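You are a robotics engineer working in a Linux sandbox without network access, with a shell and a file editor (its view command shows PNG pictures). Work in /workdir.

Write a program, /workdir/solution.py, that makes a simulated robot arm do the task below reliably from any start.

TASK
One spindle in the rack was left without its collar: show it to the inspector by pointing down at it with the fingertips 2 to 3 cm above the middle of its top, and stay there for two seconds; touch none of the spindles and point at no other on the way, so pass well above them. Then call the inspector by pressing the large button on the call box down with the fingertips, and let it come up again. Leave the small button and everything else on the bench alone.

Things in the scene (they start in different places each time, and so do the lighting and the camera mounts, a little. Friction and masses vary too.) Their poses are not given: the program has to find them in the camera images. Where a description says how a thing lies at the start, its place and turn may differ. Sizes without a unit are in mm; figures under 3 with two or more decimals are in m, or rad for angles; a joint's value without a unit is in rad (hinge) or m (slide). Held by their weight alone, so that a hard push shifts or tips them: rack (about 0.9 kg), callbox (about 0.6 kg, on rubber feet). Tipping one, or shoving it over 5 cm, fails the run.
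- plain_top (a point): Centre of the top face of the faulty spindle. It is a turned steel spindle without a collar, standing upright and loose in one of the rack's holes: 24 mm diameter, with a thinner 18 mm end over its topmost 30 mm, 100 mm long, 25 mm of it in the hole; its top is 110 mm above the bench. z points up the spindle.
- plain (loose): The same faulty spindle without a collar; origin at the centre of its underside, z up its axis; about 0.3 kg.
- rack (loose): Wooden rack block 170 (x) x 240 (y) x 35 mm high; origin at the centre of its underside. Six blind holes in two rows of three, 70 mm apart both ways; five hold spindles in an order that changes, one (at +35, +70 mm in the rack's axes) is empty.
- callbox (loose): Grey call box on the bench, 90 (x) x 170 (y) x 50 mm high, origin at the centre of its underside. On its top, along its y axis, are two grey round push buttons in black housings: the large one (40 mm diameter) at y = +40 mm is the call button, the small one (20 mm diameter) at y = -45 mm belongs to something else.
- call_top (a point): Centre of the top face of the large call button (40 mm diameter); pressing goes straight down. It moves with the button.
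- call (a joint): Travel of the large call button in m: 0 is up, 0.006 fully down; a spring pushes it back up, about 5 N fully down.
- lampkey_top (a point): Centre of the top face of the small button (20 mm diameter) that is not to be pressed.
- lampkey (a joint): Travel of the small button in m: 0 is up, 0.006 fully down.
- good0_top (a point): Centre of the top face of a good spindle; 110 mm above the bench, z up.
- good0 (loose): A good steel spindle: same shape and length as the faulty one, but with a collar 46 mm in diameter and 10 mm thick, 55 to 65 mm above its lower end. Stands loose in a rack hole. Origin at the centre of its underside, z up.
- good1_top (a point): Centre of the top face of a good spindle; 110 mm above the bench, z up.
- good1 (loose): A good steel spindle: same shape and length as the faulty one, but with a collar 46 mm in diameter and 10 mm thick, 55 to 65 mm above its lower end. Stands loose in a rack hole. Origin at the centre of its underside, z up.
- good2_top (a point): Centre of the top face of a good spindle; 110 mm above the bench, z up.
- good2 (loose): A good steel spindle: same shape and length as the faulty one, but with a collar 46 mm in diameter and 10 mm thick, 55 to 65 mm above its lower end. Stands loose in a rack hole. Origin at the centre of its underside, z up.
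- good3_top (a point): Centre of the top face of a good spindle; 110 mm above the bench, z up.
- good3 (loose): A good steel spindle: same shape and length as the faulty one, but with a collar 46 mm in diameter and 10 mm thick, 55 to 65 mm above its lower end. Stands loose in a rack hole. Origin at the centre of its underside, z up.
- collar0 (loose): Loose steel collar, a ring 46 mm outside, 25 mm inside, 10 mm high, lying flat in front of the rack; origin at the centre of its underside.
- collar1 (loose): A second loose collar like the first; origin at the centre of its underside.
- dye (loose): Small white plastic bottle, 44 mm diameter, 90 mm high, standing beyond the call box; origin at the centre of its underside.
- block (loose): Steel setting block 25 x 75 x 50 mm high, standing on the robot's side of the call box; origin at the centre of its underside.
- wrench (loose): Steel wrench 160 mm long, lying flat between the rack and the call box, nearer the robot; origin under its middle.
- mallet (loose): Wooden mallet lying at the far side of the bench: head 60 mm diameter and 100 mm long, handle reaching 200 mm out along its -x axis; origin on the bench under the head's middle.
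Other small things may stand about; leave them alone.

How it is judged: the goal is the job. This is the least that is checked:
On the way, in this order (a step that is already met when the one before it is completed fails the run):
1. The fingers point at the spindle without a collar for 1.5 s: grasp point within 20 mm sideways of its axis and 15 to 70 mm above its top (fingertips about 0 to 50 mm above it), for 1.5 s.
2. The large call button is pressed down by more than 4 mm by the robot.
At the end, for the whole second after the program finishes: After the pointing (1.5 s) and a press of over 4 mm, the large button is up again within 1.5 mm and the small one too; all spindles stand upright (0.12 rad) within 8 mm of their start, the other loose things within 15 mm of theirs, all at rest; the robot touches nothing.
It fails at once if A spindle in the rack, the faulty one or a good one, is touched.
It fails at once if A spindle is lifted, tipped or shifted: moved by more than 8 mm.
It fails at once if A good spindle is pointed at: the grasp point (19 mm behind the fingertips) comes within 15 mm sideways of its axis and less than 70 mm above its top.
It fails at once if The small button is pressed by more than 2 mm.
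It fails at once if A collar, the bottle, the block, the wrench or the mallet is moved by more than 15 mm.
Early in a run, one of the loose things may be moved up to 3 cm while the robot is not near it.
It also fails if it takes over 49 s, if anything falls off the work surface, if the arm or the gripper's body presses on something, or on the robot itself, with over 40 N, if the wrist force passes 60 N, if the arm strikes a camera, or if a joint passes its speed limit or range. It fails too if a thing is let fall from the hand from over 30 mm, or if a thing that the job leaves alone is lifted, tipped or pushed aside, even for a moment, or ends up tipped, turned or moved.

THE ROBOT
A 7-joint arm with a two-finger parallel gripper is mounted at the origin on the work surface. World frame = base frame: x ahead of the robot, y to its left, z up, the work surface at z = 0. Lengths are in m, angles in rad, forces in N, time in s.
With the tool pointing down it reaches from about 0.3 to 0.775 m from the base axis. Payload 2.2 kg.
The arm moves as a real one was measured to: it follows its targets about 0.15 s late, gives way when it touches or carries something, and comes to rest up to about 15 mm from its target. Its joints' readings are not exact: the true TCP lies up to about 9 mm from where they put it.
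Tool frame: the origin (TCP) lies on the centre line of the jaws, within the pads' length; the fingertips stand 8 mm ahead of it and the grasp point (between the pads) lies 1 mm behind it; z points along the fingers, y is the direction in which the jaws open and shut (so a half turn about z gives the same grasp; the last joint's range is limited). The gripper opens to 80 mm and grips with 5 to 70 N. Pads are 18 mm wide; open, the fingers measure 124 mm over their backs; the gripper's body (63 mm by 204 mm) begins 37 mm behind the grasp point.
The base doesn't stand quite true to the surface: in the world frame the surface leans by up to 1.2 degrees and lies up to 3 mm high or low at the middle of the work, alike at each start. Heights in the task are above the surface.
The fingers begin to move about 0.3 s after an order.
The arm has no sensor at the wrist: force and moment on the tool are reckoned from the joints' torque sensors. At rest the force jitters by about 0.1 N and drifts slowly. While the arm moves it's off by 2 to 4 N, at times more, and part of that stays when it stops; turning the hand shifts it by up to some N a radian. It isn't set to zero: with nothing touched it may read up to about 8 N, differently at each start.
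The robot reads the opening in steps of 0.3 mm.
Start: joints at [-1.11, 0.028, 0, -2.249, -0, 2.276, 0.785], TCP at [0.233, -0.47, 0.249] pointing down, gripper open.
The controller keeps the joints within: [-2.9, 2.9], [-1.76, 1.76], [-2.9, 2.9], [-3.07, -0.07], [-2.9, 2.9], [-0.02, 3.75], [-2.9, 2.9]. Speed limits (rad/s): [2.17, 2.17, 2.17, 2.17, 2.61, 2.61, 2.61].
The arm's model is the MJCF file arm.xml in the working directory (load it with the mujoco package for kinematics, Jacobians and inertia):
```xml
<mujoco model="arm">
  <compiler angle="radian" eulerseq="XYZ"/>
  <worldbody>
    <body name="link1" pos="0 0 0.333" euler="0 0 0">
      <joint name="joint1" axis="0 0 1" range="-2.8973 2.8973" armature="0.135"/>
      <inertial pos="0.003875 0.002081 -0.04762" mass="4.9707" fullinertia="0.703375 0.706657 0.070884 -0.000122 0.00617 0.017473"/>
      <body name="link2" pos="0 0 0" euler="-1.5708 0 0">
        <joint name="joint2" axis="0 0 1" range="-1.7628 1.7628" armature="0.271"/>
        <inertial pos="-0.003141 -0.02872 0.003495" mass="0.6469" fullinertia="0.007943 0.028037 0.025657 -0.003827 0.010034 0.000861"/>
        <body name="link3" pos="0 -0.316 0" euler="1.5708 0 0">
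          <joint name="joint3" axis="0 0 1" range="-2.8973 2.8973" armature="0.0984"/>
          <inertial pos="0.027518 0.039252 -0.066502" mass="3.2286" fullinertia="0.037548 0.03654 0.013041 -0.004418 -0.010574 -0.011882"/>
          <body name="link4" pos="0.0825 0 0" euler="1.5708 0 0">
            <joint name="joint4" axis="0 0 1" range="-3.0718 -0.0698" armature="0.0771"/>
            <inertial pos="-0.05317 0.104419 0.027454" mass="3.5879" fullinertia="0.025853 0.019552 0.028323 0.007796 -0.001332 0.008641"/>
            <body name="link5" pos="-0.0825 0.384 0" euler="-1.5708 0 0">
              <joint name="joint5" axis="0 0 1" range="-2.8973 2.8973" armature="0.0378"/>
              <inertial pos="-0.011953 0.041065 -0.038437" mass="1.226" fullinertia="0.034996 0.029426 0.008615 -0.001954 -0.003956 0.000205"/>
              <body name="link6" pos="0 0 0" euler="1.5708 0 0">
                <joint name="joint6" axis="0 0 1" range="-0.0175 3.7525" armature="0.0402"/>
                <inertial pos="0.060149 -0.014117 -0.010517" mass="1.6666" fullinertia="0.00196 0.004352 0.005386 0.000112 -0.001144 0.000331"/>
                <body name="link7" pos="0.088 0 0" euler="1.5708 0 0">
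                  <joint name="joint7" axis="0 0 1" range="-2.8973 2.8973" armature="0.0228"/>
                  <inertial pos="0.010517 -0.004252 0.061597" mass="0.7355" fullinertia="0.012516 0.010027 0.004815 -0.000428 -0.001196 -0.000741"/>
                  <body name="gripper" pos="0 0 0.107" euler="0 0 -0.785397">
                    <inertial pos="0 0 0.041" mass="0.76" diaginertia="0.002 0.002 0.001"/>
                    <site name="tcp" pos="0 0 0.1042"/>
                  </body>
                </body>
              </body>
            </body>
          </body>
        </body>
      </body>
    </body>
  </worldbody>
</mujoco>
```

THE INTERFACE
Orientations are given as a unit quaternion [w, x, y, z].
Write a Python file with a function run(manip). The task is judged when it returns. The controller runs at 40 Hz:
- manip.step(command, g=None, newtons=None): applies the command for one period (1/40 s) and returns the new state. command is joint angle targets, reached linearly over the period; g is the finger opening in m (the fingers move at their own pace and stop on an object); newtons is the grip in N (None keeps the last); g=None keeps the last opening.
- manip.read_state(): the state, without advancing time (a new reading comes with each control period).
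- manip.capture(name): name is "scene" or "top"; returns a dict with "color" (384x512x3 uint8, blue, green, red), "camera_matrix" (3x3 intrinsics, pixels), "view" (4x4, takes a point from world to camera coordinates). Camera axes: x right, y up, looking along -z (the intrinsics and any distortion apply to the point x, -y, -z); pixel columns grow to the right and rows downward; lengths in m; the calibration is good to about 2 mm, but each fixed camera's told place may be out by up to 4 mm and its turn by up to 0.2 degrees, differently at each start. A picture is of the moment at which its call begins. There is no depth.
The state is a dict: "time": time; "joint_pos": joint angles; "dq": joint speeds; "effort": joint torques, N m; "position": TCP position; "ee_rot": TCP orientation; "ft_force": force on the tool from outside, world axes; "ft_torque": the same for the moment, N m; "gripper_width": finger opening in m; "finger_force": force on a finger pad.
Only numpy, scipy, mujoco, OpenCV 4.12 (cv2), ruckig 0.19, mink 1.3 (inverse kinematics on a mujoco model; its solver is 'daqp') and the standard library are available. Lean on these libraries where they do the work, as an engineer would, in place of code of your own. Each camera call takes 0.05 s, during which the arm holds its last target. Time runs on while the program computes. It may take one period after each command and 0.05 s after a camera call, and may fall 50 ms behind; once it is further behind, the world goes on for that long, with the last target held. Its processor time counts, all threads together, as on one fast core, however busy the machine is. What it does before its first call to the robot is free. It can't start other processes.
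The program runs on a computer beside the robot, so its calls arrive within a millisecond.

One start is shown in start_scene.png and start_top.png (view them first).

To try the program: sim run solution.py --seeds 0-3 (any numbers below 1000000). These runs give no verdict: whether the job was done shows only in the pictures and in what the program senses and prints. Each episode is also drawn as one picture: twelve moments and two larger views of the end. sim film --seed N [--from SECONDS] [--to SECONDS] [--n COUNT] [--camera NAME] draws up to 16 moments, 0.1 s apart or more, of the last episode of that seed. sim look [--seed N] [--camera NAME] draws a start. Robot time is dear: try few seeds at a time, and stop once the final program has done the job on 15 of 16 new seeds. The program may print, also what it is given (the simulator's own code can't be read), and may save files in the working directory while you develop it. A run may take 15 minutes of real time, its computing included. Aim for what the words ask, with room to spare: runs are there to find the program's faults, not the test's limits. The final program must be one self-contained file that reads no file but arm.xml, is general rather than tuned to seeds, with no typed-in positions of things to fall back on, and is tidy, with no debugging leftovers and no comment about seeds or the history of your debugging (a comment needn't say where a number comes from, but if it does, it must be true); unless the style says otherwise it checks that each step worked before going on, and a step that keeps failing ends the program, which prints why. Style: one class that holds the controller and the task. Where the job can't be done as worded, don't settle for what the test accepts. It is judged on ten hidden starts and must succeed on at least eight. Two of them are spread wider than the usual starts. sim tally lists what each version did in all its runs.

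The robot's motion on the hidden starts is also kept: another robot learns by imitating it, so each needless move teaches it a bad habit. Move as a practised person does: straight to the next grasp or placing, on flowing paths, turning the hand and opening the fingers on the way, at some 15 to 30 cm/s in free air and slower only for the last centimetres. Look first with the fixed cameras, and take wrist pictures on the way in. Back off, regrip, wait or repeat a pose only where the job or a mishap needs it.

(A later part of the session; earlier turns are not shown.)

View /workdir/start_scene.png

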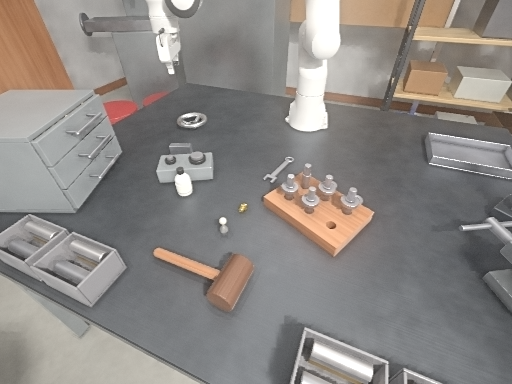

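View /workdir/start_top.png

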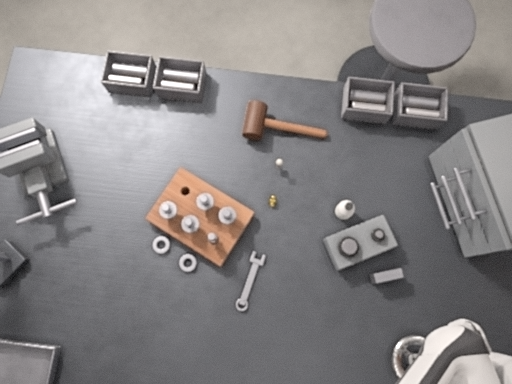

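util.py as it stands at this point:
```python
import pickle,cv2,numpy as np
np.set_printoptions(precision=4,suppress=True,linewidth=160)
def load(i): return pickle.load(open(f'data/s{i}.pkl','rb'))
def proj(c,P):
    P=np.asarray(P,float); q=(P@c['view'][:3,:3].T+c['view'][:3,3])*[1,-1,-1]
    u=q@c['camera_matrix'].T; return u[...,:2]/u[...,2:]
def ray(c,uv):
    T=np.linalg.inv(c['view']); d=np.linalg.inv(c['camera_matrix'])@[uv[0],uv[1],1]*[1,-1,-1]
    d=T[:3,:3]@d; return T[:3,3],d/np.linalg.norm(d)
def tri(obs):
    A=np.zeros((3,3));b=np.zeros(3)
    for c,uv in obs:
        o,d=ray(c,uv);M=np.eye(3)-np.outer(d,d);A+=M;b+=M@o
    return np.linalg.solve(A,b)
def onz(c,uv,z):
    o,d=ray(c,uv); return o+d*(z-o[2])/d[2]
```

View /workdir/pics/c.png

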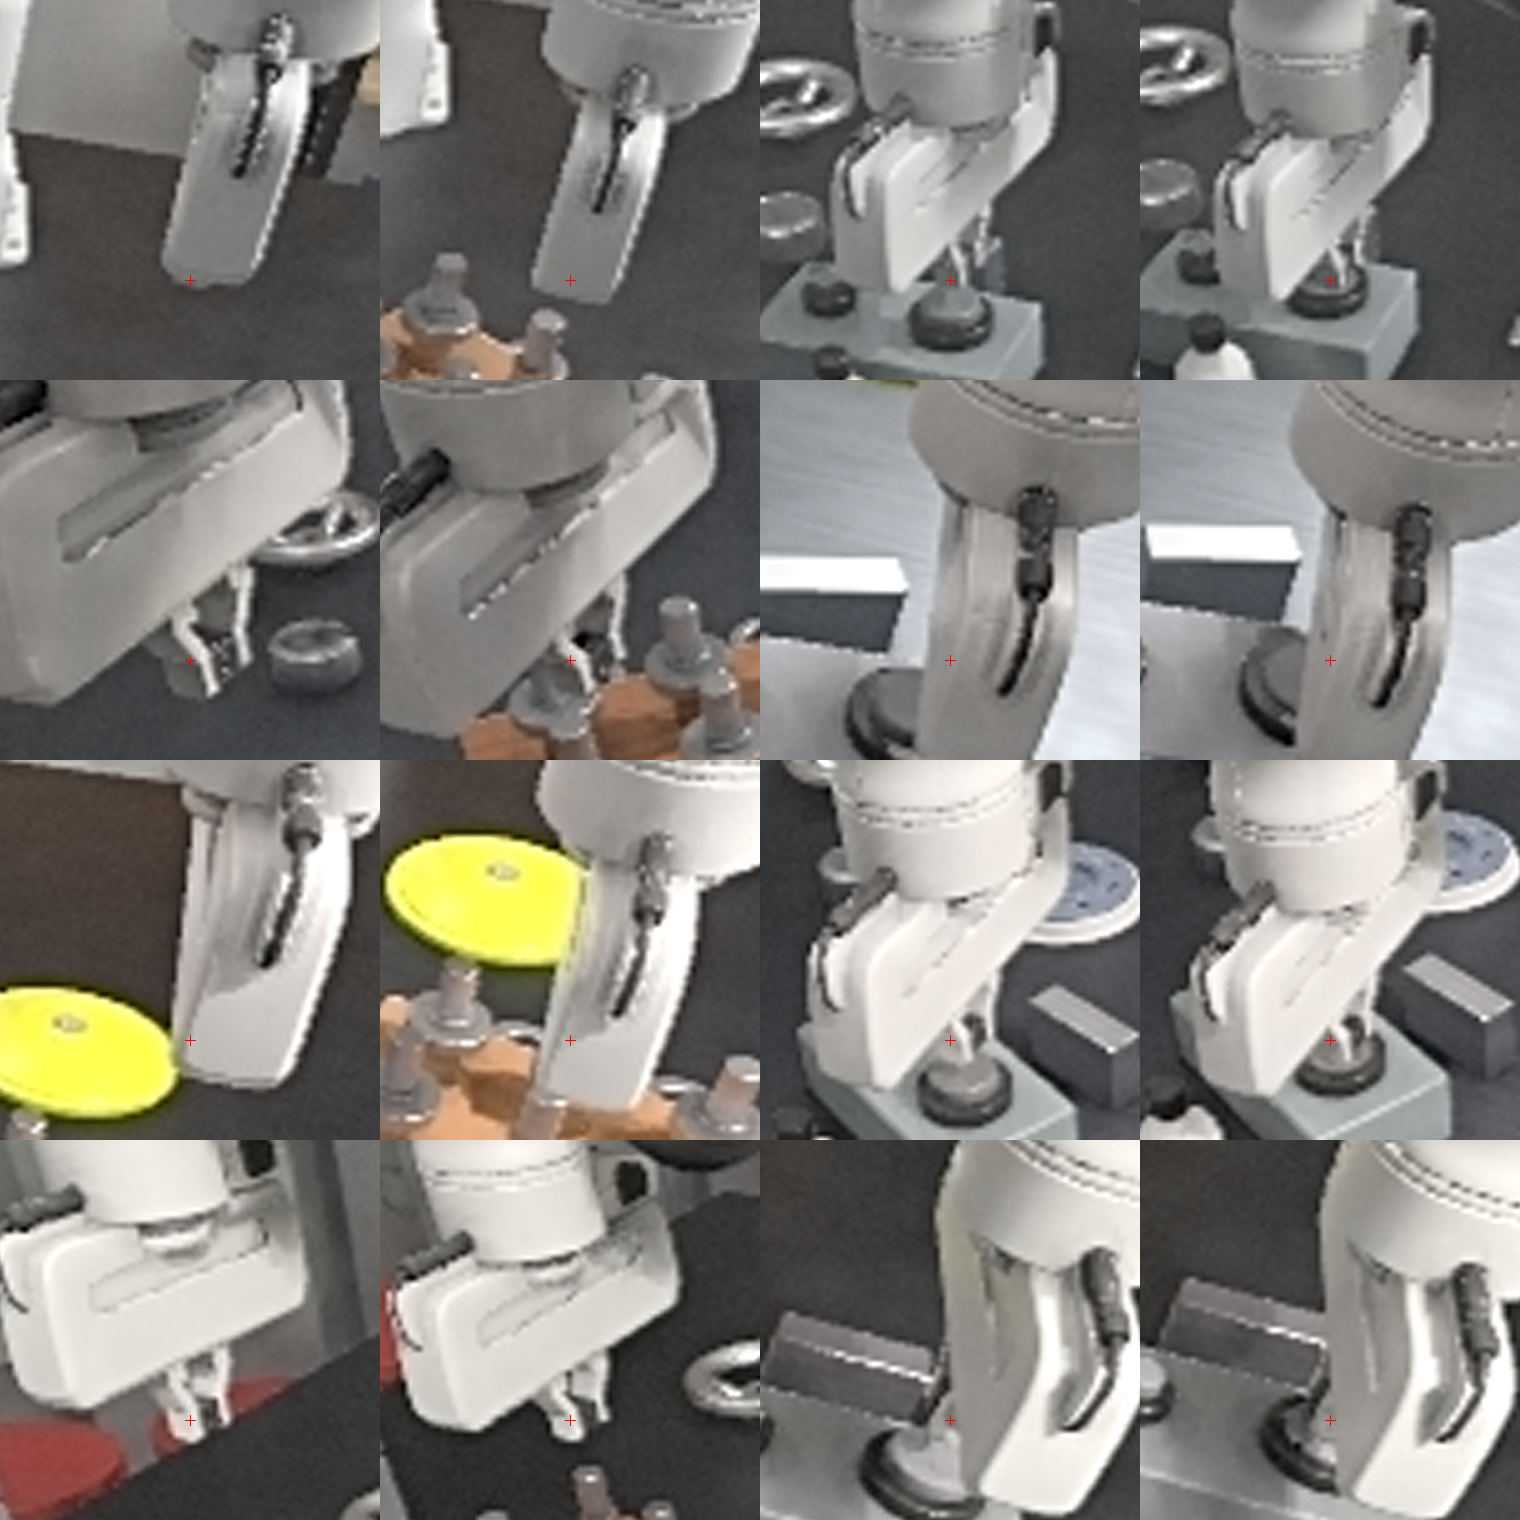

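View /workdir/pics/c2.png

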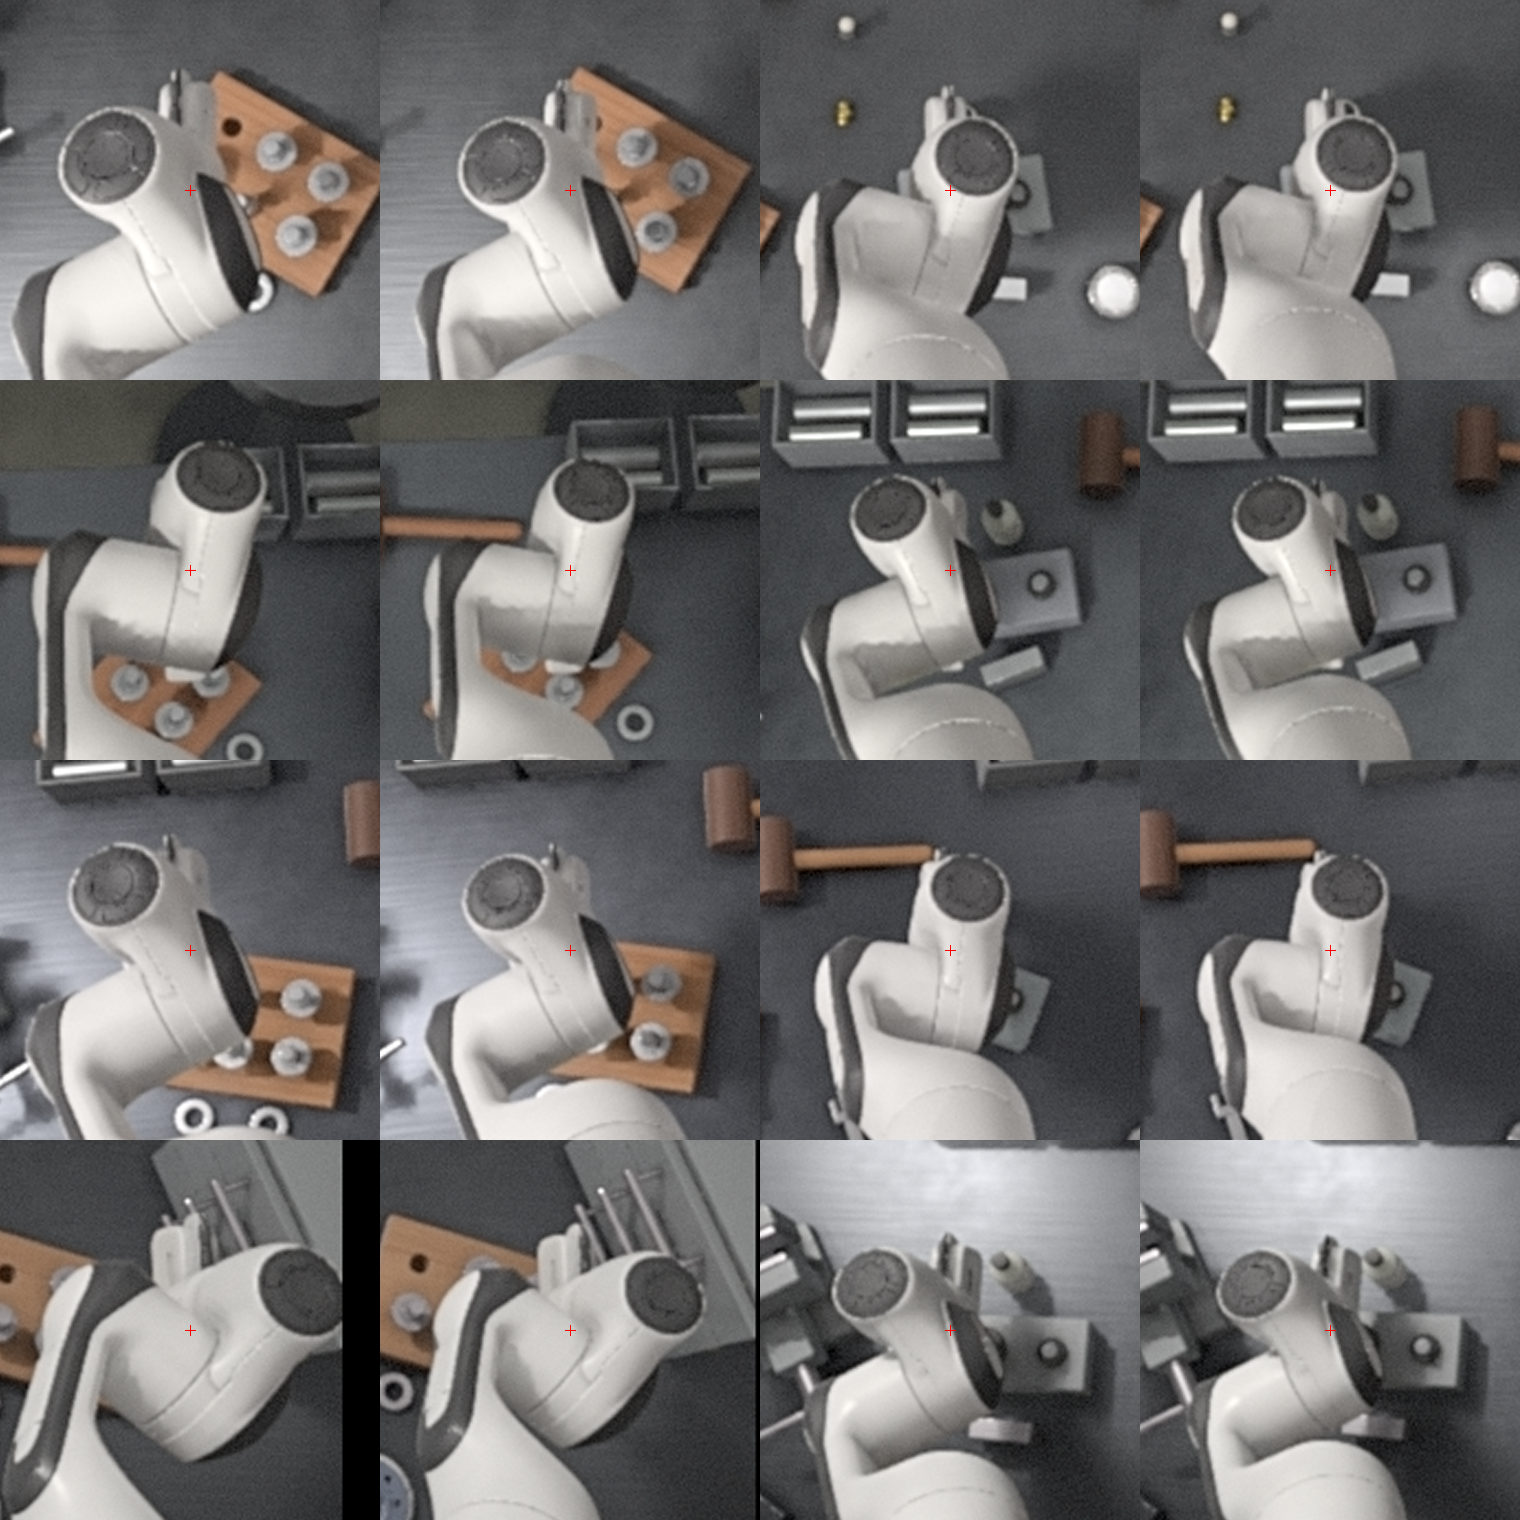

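```bash
cd /workdir; cat > an2.py <<'E'
from util import *
for k in (62592,61058,16002,52433):
    e=pickle.load(open(f'data/e{k}.pkl','rb'))
    t0=[p for p in e['pics'] if p['tag']=='hover'][0]['state']['time'];t1=[p for p in e['pics'] if p['tag']=='press'][0]['state']['time']
    L=[l for l in e['log'] if t0<l[0]['time']<t1]
    print(k,e['but'])
    print(' '.join(f"{(l[0]['position'][2]-.008-e['but'][2])*1000:.1f}:{l[0]['ft_force'][2]:.1f}" for l in L[::2]))
e=pickle.load(open(f'data/e16002.pkl','rb'))
w=[p for p in e['pics'] if p['tag'] in('start','wait')]
a,b=w[0]['top']['color'],w[-1]['top']['color']
cv2.imwrite('pics/c.png',np.hstack([b,cv2.absdiff(a,b)*3]))
E
python an2.py
```

View /workdir/pics/c.png

```text
62592 [ 0.4704 -0.1433  0.0709]
21.9:-2.7 21.8:-2.8 21.8:-2.5 21.6:-2.3 21.2:-2.3 20.6:-2.2 19.9:-2.0 19.1:-2.0 18.3:-2.4 17.5:-3.0 16.7:-2.5 16.0:-2.6 15.3:-2.8 14.5:-2.8 13.8:-2.8 13.1:-2.7 12.4:-3.1 11.7:-3.2 11.0:-2.9 10.3:-2.4 9.6:-1.9 8.9:-2.2 8.2:-3.2 7.5:-2.6 6.7:-2.3 5.9:-2.3 5.1:-2.4 4.4:-1.9 3.6:-1.3 2.9:-0.2 2.4:0.0 2.1:0.8 1.8:0.7 1.5:0.7 1.1:0.7 0.7:0.4 0.2:0.5 -0.4:0.3 -1.0:0.9 -1.5:1.3 -2.0:1.8 -2.5:2.3 -3.0:3.1 -3.2:6.9 -3.2:6.9 -3.2:6.9 -3.2:7.0 -3.2:7.7 -3.2:8.2 -3.3:9.0 -3.3:9.9 -3.4:10.8 -3.4:11.5 -3.4:11.5 -3.4:11.4 -3.4:11.4 -3.4:11.4 -3.4:11.4 -3.4:11.3 -3.4:11.3
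61058 [0.649  0.2383 0.0737]
21.9:-0.7 21.9:-1.0 21.8:-0.7 21.6:-0.6 21.1:-0.7 20.5:-0.9 19.7:-0.9 18.8:-0.7 17.9:-0.5 17.1:-1.0 16.3:-1.4 15.6:-1.3 14.9:-1.5 14.2:-1.3 13.5:-0.7 12.8:-0.4 12.1:-0.2 11.4:0.3 10.7:1.1 9.9:1.2 9.2:0.9 8.5:0.1 7.7:0.0 7.1:2.0 6.7:2.2 6.5:2.4 6.3:2.5 6.1:2.4 5.7:2.6 5.1:2.7 4.6:3.6 4.0:3.8 3.5:4.4 3.0:4.7 2.6:5.0 2.1:5.4 1.7:5.6 1.3:6.1 1.0:8.6 1.0:8.8 1.0:8.9 1.0:9.5 0.9:10.1 0.9:10.5 0.9:11.0 0.8:11.7 0.8:12.3 0.7:12.9 0.7:13.6 0.7:13.7 0.7:13.7 0.7:13.8 0.7:13.8 0.7:13.8 0.7:13.8 0.7:13.7 0.7:13.8
16002 [ 0.6036 -0.1203  0.0696]
21.9:-2.9 21.9:-3.0 21.9:-3.0 21.6:-3.1 21.2:-3.1 20.6:-3.4 19.8:-3.4 19.0:-3.6 18.1:-3.9 17.3:-3.6 16.5:-3.3 15.8:-3.8 15.1:-3.4 14.4:-3.2 13.7:-3.4 13.0:-3.7 12.3:-3.5 11.5:-3.1 10.8:-3.3 10.1:-3.1 9.4:-2.9 8.7:-3.2 8.0:-2.7 7.2:-3.0 6.5:-2.9 5.8:-3.2 5.1:-1.6 4.7:-1.1 4.4:-0.9 4.2:-0.8 4.0:-0.7 3.6:-0.6 3.1:-0.4 2.5:0.4 2.0:0.8 1.4:1.0 0.9:1.4 0.5:2.0 0.0:2.5 -0.4:2.6 -0.9:4.8 -0.9:5.4 -0.9:5.3 -0.9:5.8 -1.0:6.4 -1.0:6.8 -1.0:7.7 -1.1:8.2 -1.1:8.9 -1.1:9.8 -1.2:10.5 -1.2:11.1 -1.2:11.5 -1.2:11.6 -1.2:11.5 -1.2:11.5 -1.2:11.5 -1.2:11.5 -1.2:11.5 -1.2:11.5
52433 [0.5541 0.3643 0.0771]
22.2:1.2 22.1:1.6 22.0:1.7 21.7:1.9 21.3:2.3 20.7:1.8 19.9:1.3 19.0:1.8 18.2:2.0 17.4:1.8 16.6:1.6 15.9:1.7 15.2:1.2 14.5:0.7 13.7:0.7 13.0:0.9 12.3:1.0 11.5:1.2 10.7:1.4 10.0:1.2 9.2:1.1 8.5:1.2 7.7:1.0 7.0:1.0 6.2:0.8 5.6:2.4 5.2:2.7 5.0:3.0 4.9:3.4 4.6:3.5 4.2:4.2 3.7:4.1 3.1:4.4 2.5:4.8 2.0:5.1 1.5:5.4 1.1:5.5 0.6:5.8 0.2:6.6 -0.2:6.9 -0.5:10.1 -0.4:10.1 -0.5:10.3 -0.5:10.6 -0.5:11.2 -0.6:11.7 -0.6:12.3 -0.6:12.9 -0.7:13.6 -0.7:14.3 -0.8:15.1 -0.8:15.6 -0.8:15.7 -0.8:15.6 -0.8:15.6 -0.8:15.7 -0.8:15.7 -0.8:15.7 -0.8:15.7
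```

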